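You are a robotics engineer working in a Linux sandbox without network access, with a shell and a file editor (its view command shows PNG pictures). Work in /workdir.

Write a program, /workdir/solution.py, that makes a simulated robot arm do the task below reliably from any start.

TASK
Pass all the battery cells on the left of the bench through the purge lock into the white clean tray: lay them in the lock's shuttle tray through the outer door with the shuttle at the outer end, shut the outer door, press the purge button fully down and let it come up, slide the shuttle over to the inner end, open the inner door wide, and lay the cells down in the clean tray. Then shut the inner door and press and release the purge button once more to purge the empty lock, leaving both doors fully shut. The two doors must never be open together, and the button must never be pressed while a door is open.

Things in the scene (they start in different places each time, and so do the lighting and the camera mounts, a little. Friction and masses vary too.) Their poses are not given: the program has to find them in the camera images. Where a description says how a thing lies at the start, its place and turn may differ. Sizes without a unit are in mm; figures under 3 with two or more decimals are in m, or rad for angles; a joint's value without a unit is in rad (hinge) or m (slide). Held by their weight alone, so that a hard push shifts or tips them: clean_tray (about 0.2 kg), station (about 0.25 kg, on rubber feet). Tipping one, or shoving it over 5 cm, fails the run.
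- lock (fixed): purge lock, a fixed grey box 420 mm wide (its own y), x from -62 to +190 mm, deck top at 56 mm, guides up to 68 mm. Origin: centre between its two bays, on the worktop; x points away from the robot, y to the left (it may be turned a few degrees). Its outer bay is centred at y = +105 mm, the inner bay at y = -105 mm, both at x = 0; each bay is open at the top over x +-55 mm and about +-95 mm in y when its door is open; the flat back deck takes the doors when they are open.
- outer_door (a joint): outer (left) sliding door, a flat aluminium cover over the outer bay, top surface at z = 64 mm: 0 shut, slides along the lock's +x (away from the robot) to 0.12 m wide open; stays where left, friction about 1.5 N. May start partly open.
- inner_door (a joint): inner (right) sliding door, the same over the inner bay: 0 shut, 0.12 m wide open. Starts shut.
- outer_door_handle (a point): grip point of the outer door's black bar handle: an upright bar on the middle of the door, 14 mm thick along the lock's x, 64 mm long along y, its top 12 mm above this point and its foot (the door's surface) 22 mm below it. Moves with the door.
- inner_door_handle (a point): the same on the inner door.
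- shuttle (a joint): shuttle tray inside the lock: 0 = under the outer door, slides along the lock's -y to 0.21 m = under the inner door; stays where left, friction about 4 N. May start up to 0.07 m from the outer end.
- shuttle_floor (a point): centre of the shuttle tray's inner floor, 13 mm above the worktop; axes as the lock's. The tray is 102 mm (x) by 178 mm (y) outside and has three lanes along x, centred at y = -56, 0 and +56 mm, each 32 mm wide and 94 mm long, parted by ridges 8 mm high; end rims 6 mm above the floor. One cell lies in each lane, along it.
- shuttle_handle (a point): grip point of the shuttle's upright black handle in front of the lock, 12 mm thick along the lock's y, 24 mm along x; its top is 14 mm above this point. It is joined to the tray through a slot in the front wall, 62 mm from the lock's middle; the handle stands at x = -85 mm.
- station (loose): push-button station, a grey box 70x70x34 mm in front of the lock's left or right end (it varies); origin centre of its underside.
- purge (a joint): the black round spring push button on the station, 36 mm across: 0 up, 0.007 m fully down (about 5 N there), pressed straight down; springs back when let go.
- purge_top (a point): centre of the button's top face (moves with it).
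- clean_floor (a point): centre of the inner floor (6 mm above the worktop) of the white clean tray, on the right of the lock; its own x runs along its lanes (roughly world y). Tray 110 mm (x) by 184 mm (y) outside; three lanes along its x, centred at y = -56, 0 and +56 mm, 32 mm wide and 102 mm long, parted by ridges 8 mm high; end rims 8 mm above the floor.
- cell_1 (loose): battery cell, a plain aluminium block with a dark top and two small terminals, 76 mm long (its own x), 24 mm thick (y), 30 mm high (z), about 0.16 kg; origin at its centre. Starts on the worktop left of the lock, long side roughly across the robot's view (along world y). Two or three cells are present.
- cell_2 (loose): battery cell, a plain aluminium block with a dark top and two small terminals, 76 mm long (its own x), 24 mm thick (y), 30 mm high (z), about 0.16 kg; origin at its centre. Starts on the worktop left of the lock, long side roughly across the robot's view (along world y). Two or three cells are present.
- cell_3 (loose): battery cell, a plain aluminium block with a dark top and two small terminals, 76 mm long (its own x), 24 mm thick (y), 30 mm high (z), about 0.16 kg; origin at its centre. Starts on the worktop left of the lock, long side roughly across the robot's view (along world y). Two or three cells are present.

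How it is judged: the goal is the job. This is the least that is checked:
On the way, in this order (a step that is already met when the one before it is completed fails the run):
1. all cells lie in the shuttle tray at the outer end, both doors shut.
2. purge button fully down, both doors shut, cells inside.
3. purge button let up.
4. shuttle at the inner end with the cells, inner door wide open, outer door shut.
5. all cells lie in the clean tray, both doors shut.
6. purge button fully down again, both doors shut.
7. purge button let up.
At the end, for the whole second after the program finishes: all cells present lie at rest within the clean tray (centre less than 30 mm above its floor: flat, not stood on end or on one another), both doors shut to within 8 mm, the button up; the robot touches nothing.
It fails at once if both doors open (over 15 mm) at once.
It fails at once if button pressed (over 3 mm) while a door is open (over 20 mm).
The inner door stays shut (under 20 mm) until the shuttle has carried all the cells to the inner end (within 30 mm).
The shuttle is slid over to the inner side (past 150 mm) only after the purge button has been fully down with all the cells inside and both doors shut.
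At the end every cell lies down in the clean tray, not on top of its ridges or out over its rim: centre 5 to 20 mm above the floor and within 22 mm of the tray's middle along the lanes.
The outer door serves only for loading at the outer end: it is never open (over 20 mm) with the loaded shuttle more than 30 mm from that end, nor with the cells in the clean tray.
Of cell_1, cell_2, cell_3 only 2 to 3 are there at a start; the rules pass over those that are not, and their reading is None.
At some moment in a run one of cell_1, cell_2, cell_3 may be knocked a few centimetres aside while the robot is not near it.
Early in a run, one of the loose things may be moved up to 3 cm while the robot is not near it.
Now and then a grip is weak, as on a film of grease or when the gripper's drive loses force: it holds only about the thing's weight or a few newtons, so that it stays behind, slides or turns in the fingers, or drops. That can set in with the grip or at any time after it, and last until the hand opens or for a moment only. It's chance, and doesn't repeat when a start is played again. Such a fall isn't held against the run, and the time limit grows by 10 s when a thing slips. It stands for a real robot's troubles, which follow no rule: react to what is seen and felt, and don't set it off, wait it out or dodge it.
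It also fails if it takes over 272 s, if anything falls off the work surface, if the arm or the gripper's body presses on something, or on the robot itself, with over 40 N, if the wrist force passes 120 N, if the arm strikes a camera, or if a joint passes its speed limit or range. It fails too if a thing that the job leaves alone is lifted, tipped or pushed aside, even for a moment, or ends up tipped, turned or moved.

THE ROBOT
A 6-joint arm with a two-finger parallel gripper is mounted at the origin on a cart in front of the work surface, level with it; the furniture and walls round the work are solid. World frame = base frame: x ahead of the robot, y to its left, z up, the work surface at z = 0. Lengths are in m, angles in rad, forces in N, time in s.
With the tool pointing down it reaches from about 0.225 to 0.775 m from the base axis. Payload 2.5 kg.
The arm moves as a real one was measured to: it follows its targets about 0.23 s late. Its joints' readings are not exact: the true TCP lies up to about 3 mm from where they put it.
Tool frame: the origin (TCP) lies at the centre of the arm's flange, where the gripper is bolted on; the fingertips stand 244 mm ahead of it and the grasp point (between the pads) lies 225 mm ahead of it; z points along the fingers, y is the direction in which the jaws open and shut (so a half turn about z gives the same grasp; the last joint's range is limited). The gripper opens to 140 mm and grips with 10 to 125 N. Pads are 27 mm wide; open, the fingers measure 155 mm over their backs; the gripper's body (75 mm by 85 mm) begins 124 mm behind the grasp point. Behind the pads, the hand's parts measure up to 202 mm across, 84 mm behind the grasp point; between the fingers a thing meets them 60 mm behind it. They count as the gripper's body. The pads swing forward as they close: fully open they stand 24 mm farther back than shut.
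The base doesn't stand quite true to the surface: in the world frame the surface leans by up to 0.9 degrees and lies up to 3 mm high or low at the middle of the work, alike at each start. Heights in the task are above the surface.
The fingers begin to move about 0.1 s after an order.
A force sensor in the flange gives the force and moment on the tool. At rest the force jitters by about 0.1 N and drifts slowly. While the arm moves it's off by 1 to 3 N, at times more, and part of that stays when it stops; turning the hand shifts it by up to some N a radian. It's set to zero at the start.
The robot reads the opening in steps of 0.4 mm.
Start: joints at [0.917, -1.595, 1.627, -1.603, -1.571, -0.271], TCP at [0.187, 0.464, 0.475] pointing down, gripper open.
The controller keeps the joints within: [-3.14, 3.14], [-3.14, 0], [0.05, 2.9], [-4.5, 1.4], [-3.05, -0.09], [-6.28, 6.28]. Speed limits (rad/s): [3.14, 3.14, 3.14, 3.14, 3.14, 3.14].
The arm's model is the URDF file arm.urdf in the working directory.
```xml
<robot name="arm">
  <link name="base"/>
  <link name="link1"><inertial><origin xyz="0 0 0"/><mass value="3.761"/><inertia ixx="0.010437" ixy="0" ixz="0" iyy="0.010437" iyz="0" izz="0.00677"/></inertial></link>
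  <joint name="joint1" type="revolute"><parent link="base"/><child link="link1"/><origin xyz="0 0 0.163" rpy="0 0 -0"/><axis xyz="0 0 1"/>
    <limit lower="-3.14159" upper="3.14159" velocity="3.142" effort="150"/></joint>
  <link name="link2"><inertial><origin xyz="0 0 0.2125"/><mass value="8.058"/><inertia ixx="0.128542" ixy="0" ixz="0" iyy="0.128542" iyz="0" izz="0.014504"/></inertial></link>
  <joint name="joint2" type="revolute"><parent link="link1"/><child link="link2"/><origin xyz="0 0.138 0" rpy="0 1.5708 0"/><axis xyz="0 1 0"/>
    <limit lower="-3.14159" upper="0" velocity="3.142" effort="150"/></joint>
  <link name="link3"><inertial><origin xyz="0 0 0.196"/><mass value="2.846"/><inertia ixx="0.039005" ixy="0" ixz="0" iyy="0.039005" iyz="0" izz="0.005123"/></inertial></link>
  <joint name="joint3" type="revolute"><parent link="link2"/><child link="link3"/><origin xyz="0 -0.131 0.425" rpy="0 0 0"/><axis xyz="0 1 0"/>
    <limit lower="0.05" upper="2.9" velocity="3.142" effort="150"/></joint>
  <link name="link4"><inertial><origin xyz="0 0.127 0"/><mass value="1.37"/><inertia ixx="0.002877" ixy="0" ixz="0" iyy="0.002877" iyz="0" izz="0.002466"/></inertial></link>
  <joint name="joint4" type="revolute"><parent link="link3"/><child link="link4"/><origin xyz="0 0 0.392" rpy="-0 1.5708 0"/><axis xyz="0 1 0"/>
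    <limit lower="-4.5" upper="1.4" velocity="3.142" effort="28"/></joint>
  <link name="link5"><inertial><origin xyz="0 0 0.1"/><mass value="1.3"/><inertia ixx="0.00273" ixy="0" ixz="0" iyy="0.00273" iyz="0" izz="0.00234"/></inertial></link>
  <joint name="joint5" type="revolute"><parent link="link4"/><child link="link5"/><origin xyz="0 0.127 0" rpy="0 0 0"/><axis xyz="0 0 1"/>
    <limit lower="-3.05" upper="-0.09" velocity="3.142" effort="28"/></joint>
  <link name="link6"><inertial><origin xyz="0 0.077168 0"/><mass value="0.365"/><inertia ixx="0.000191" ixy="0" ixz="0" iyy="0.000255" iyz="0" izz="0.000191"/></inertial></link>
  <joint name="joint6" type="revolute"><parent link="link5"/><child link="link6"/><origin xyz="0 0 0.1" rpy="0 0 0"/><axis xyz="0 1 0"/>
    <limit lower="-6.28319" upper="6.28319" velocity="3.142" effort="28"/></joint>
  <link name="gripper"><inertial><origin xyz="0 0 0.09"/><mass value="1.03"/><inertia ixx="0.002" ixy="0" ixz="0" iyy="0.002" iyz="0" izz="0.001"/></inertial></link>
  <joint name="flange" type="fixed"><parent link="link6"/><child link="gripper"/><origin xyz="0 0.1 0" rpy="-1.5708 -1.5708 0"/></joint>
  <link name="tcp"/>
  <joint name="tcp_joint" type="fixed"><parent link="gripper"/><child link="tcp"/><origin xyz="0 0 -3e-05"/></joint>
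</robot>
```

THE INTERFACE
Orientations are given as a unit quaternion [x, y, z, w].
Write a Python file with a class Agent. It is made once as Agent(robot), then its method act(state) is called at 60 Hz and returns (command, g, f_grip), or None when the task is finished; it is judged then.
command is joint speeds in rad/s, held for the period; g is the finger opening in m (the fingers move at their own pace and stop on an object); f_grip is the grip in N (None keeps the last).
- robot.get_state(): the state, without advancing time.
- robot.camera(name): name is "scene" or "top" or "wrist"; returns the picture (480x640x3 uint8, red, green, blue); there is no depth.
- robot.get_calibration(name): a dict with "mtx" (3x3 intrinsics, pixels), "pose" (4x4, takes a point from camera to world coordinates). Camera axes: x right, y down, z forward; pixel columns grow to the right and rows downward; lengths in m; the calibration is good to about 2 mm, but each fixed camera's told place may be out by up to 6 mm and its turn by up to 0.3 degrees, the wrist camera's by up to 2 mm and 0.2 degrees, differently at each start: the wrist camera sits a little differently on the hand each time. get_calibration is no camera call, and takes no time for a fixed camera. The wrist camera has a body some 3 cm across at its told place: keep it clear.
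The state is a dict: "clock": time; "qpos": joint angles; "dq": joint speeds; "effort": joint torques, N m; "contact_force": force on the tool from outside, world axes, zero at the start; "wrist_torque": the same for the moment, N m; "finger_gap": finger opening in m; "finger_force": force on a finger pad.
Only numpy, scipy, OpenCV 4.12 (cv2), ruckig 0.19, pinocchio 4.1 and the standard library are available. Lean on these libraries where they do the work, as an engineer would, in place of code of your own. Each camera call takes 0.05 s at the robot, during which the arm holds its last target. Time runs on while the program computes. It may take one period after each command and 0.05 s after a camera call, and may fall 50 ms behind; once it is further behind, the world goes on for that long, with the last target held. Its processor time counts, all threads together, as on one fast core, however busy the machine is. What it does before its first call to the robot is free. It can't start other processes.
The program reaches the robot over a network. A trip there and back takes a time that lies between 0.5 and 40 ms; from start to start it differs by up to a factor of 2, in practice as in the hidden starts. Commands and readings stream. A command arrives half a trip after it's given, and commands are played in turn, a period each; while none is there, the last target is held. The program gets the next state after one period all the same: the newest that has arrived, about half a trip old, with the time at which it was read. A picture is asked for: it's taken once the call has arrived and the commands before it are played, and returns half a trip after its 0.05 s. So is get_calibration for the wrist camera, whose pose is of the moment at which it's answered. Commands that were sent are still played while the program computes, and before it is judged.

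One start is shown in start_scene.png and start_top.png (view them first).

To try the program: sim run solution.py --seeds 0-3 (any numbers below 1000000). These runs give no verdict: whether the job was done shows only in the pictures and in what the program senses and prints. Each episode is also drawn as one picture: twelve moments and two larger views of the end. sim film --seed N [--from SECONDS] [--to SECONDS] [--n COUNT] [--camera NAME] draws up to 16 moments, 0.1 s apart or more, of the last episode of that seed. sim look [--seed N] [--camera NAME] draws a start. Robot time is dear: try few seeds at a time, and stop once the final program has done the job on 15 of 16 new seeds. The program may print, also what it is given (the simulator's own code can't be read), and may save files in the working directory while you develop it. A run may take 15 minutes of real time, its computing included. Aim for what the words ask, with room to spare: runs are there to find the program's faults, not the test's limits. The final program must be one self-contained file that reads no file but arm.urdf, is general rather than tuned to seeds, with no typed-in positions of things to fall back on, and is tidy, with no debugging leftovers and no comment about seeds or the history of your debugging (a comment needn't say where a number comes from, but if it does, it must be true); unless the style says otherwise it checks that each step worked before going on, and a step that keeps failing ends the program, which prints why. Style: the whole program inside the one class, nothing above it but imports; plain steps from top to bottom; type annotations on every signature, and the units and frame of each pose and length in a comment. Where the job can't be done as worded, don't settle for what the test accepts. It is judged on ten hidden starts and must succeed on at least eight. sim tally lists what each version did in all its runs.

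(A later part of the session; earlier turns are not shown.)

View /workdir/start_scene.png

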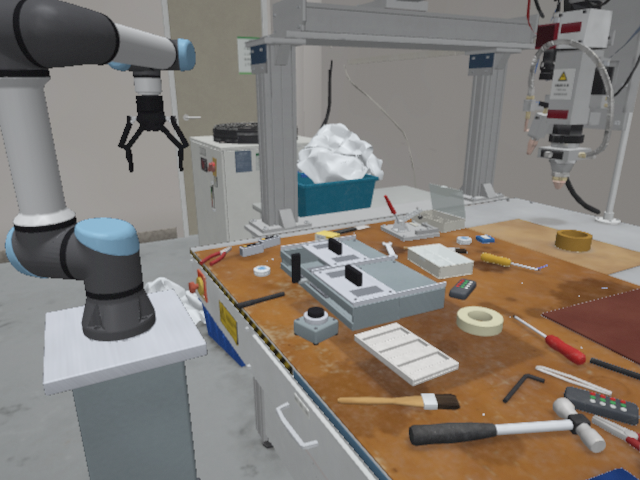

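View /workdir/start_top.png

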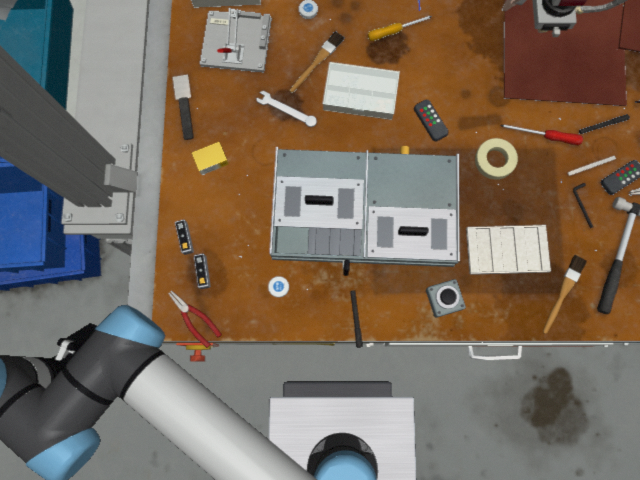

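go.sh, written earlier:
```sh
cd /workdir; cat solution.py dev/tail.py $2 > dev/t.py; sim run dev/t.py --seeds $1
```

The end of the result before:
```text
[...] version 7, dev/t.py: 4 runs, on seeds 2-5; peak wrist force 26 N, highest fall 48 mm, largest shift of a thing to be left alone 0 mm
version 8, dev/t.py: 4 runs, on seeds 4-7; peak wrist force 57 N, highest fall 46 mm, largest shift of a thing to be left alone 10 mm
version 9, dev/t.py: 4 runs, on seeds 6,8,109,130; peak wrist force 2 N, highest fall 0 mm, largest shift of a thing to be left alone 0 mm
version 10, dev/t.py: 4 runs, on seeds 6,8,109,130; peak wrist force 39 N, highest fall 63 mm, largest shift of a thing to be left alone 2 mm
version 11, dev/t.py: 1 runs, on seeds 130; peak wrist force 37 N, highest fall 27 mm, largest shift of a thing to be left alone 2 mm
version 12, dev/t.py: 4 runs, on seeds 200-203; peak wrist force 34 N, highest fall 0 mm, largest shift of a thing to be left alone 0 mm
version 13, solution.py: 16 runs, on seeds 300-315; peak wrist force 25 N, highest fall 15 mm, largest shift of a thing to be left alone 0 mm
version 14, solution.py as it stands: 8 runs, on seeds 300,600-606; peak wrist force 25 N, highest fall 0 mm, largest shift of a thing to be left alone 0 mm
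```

```bash
cd /workdir && ls pics | tail -20; ls -t pics/*606* ; time sim run solution.py --seeds 606 2>&1 | tail -12; sim look --seed 606 --camera scene
```

View /workdir/start_scene.png

```text
film_94_311.png
film_94_312.png
film_94_313.png
film_94_314.png
film_94_315.png
look_1.png
look_10.png
look_11.png
look_12.png
look_2.png
look_3.png
look_4.png
look_5.png
look_6.png
look_7.png
look_8.png
look_9.png
part_0_130.png
part_1_606.png
part_2_606.png
pics/film_127_606.png
pics/part_2_606.png
pics/part_1_606.png
pics/film_126_606.png
seed 606: stopped at 3.83 s: the arm or the gripper's body pressed on something with over 40 N (arm wrist2 on gantry_c8) (3.83 s, 1.88 s of it while the program computed)
  peaks (forces smoothed over 0.04 s; joint_speed as a share of its limit): {'wrist_N': 4.53, 'joint_speed': 0.44}
seed 606 drawn, picture: /workdir/pics/film_128_606.png
1 run
picture: /workdir/pics/look_13.png

real	0m17.610s
user	0m0.050s
sys	0m0.020s
```

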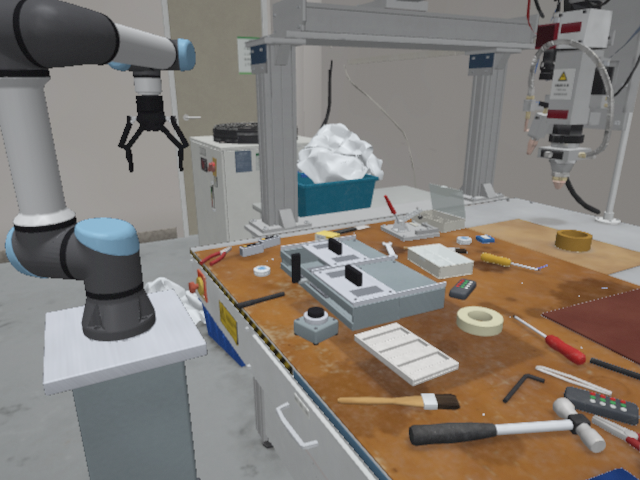

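```bash
cd /workdir && cat dev/go.sh; cat > dev/x4.py <<'EOF'

Base = Agent
class Agent(Base):
    def _job(self):
        import os
        spots = {0:(0.55,-0.10,0.0),1:(0.68,-0.17,np.pi/2),2:(0.70,0.12,np.pi/2),3:(0.50,0.36,0.0)}
        for k in range(4):
            try:
                os.close(os.open(f"dev/d/claim{k}", os.O_CREAT|os.O_EXCL)); break
            except FileExistsError: pass
        x,y,yaw = spots[k]
        print("spot", spots[k], "start", self.hand)
        yield from self._move(self._raised(self.hand, 0.125))
        yield from self._move(np.array([x,y,0.125,yaw]))
        yield from self._settle()
        for z in np.arange(0.13,0.23,0.005):
            yield from self._move(self._raised(self.hand, z), speed=0.05)
            yield from self._rest(0.2)
            print(round(z,3), np.round(self._measured_hand()[2],4), np.round(self.state["effort"][1:3],1), flush=True)
EOF
rm -f dev/d/claim*; cat solution.py dev/x4.py > dev/p4.py; sim run dev/p4.py --seeds 0-3 2>&1 | tail -100
```

```text
cd /workdir; cat solution.py dev/tail.py $2 > dev/t.py; sim run dev/t.py --seeds $1
seed 0: stopped at 6.73 s: the arm or the gripper's body pressed on something with over 40 N (arm wrist1 on gantry_c8) (6.73 s)
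  peaks (forces smoothed over 0.04 s; joint_speed as a share of its limit): {'wrist_N': 1.89, 'joint_speed': 0.36}
  printed:
    spot (0.7, 0.12, 1.5707963267948966) start [0.18675847 0.46379682 0.2310737  1.18803967]
    0.13 0.1298 [-45.6 -23.4]
    0.135 0.1348 [-45.6 -23.4]
    0.14 0.1398 [-45.6 -23.4]
    0.145 0.1448 [-45.5 -23.5]
    0.15 0.1498 [-45.5 -23.5]
    0.155 0.1548 [-45.5 -23.5]
    0.16 0.1598 [-45.4 -23.5]
    0.165 0.1629 [-57.2 -33.2]
seed 1: stopped at 5.90 s: the arm or the gripper's body pressed on something with over 40 N (arm wrist2 on gantry_c8) (5.9 s)
  peaks (forces smoothed over 0.04 s; joint_speed as a share of its limit): {'wrist_N': 1.88, 'joint_speed': 0.35}
  printed:
    spot (0.55, -0.1, 0.0) start [0.18675484 0.46382737 0.23108344 1.18799167]
    0.13 0.1298 [-29.7 -22.7]
    0.135 0.1348 [-29.6 -22.8]
    0.14 0.1398 [-29.5 -22.8]
    0.145 0.1448 [-29.5 -23. ]
    0.15 0.1498 [-29.4 -23. ]
    0.155 0.1533 [-34.1 -35.5]
seed 2: ran (12.65 s)
  peaks (forces smoothed over 0.04 s; joint_speed as a share of its limit): {'wrist_N': 1.87, 'joint_speed': 0.31}
  printed:
    spot (0.5, 0.36, 0.0) start [0.18673226 0.46381558 0.23107394 1.18801567]
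    0.13 0.1298 [-35.6 -23. ]
    0.135 0.1348 [-35.5 -23. ]
    0.14 0.1398 [-35.5 -23.1]
    0.145 0.1448 [-35.4 -23.1]
    0.15 0.1498 [-35.3 -23.2]
    0.155 0.1548 [-35.3 -23.3]
    0.16 0.1598 [-35.2 -23.3]
    0.165 0.1648 [-35.2 -23.3]
    0.17 0.1698 [-35.1 -23.4]
    0.175 0.1748 [-35.1 -23.4]
    0.18 0.1798 [-35.1 -23.4]
    0.185 0.1848 [-35.  -23.5]
    0.19 0.1898 [-35.  -23.5]
    0.195 0.1948 [-35.  -23.5]
    0.2 0.1998 [-35.  -23.5]
    0.205 0.2048 [-35.  -23.5]
    0.21 0.2098 [-35.  -23.5]
    0.215 0.2148 [-35.  -23.5]
    0.22 0.2198 [-34.9 -23.6]
    0.225 0.2248 [-34.9 -23.6]
seed 3: stopped at 7.27 s: the arm or the gripper's body pressed on something with over 40 N (arm wrist1 on gantry_c8) (7.27 s)
  peaks (forces smoothed over 0.04 s; joint_speed as a share of its limit): {'wrist_N': 1.89, 'joint_speed': 0.4}
  printed:
    spot (0.68, -0.17, 1.5707963267948966) start [0.18673375 0.4638365  0.23108694 1.18801567]
    0.13 0.1298 [-44.8 -23.3]
    0.135 0.1348 [-44.7 -23.3]
    0.14 0.1398 [-44.7 -23.4]
    0.145 0.1448 [-44.6 -23.4]
    0.15 0.1498 [-44.6 -23.4]
    0.155 0.1548 [-44.6 -23.4]
    0.16 0.1598 [-44.6 -23.5]
    0.165 0.1648 [-44.6 -23.5]
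seed 0 drawn, picture: /workdir/pics/film_132_0.png
seed 1 drawn, picture: /workdir/pics/film_132_1.png
seed 2 drawn, picture: /workdir/pics/film_132_2.png
seed 3 drawn, picture: /workdir/pics/film_132_3.png
4 run
```

```bash
cd /workdir && cat > dev/x4.py <<'EOF'

Base = Agent
class Agent(Base):
    def _job(self):
        import os
        for k in range(4):
            try:
                os.close(os.open(f"dev/d/claim{k}", os.O_CREAT|os.O_EXCL)); break
            except FileExistsError: pass
        x = [0.46,0.54,0.61,0.68][k]
        c = self.robot.get_calibration("wrist"); print("cam", np.round(c["pose"][:3,3]-self.hand[:3],3), np.round(c["mtx"],1).tolist(), np.round(c["pose"][:3,2],3), self.camera_ahead)
        yield from self._move(self._raised(self.hand, 0.125))
        for y in (0.5,0.35,0.2,0.05,-0.1,-0.25,-0.4,-0.52):
            if np.hypot(x,y) > 0.77: continue
            yield from self._move(np.array([x,y,0.125,0.0]))
            yield from self._settle()
            yield from self._move(self._raised(self.hand, 0.130), speed=0.02)
            hist=[]
            def hit():
                hist.append(self.state["effort"][2])
                return len(hist)>40 and abs(np.mean(hist[-3:])-np.mean(hist[-25:-15]))>1.2
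            h = yield from self._move(self._raised(self.hand, 0.175), speed=0.007, until=hit)
            print(x, y, h, round(self._measured_hand()[2],4), flush=True)
            yield from self._move(self._raised(self.hand, 0.125))
EOF
rm -f dev/d/claim*; cat solution.py dev/x4.py > dev/p4.py; sim run dev/p4.py --seeds 4-7 2>&1 | tail -100
```

```text
seed 4: ran (71.09 s)
  peaks (forces smoothed over 0.04 s; joint_speed as a share of its limit): {'wrist_N': 1.9, 'joint_speed': 0.35}
  printed:
    cam [0.025 0.064 0.224] [[360.4, 0.0, 324.7], [0.0, 360.4, 231.9], [0.0, 0.0, 1.0]] [-0.076 -0.19  -0.979] 0.06876570759872282
    0.54 0.5 False 0.1743
    0.54 0.35 False 0.1743
    0.54 0.2 False 0.1743
    0.54 0.05 False 0.1743
    0.54 -0.1 False 0.1743
    0.54 -0.25 False 0.1743
    0.54 -0.4 False 0.1744
    0.54 -0.52 False 0.1743
seed 5: ran (29.52 s)
  peaks (forces smoothed over 0.04 s; joint_speed as a share of its limit): {'wrist_N': 1.89, 'joint_speed': 0.28}
  printed:
    cam [0.025 0.064 0.224] [[360.4, 0.0, 324.7], [0.0, 360.4, 231.9], [0.0, 0.0, 1.0]] [-0.076 -0.19  -0.979] 0.0687329623792758
    0.61 0.35 True 0.1434
    0.61 0.2 True 0.1447
    0.61 0.05 True 0.146
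    0.61 -0.1 True 0.1471
    0.61 -0.25 True 0.1481
    0.61 -0.4 True 0.149
seed 6: ran (38.37 s)
  peaks (forces smoothed over 0.04 s; joint_speed as a share of its limit): {'wrist_N': 1.91, 'joint_speed': 0.37}
  printed:
    cam [0.025 0.064 0.224] [[360.4, 0.0, 324.7], [0.0, 360.4, 231.9], [0.0, 0.0, 1.0]] [-0.076 -0.19  -0.979] 0.06875171774242483
    0.68 0.35 True 0.1623
    0.68 0.2 True 0.1624
    0.68 0.05 True 0.1645
    0.68 -0.1 True 0.1655
    0.68 -0.25 True 0.1656
seed 7: ran (70.96 s)
  peaks (forces smoothed over 0.04 s; joint_speed as a share of its limit): {'wrist_N': 1.75, 'joint_speed': 0.44}
  printed:
    cam [0.025 0.064 0.224] [[360.4, 0.0, 324.7], [0.0, 360.4, 231.9], [0.0, 0.0, 1.0]] [-0.076 -0.19  -0.979] 0.06872457750769281
    0.46 0.5 False 0.1743
    0.46 0.35 False 0.1743
    0.46 0.2 False 0.1743
    0.46 0.05 False 0.1743
    0.46 -0.1 False 0.1743
    0.46 -0.25 False 0.1743
    0.46 -0.4 False 0.1743
    0.46 -0.52 False 0.1743
seed 4 drawn, picture: /workdir/pics/film_136_4.png
seed 5 drawn, picture: /workdir/pics/film_136_5.png
seed 6 drawn, picture: /workdir/pics/film_136_6.png
seed 7 drawn, picture: /workdir/pics/film_136_7.png
4 run
```

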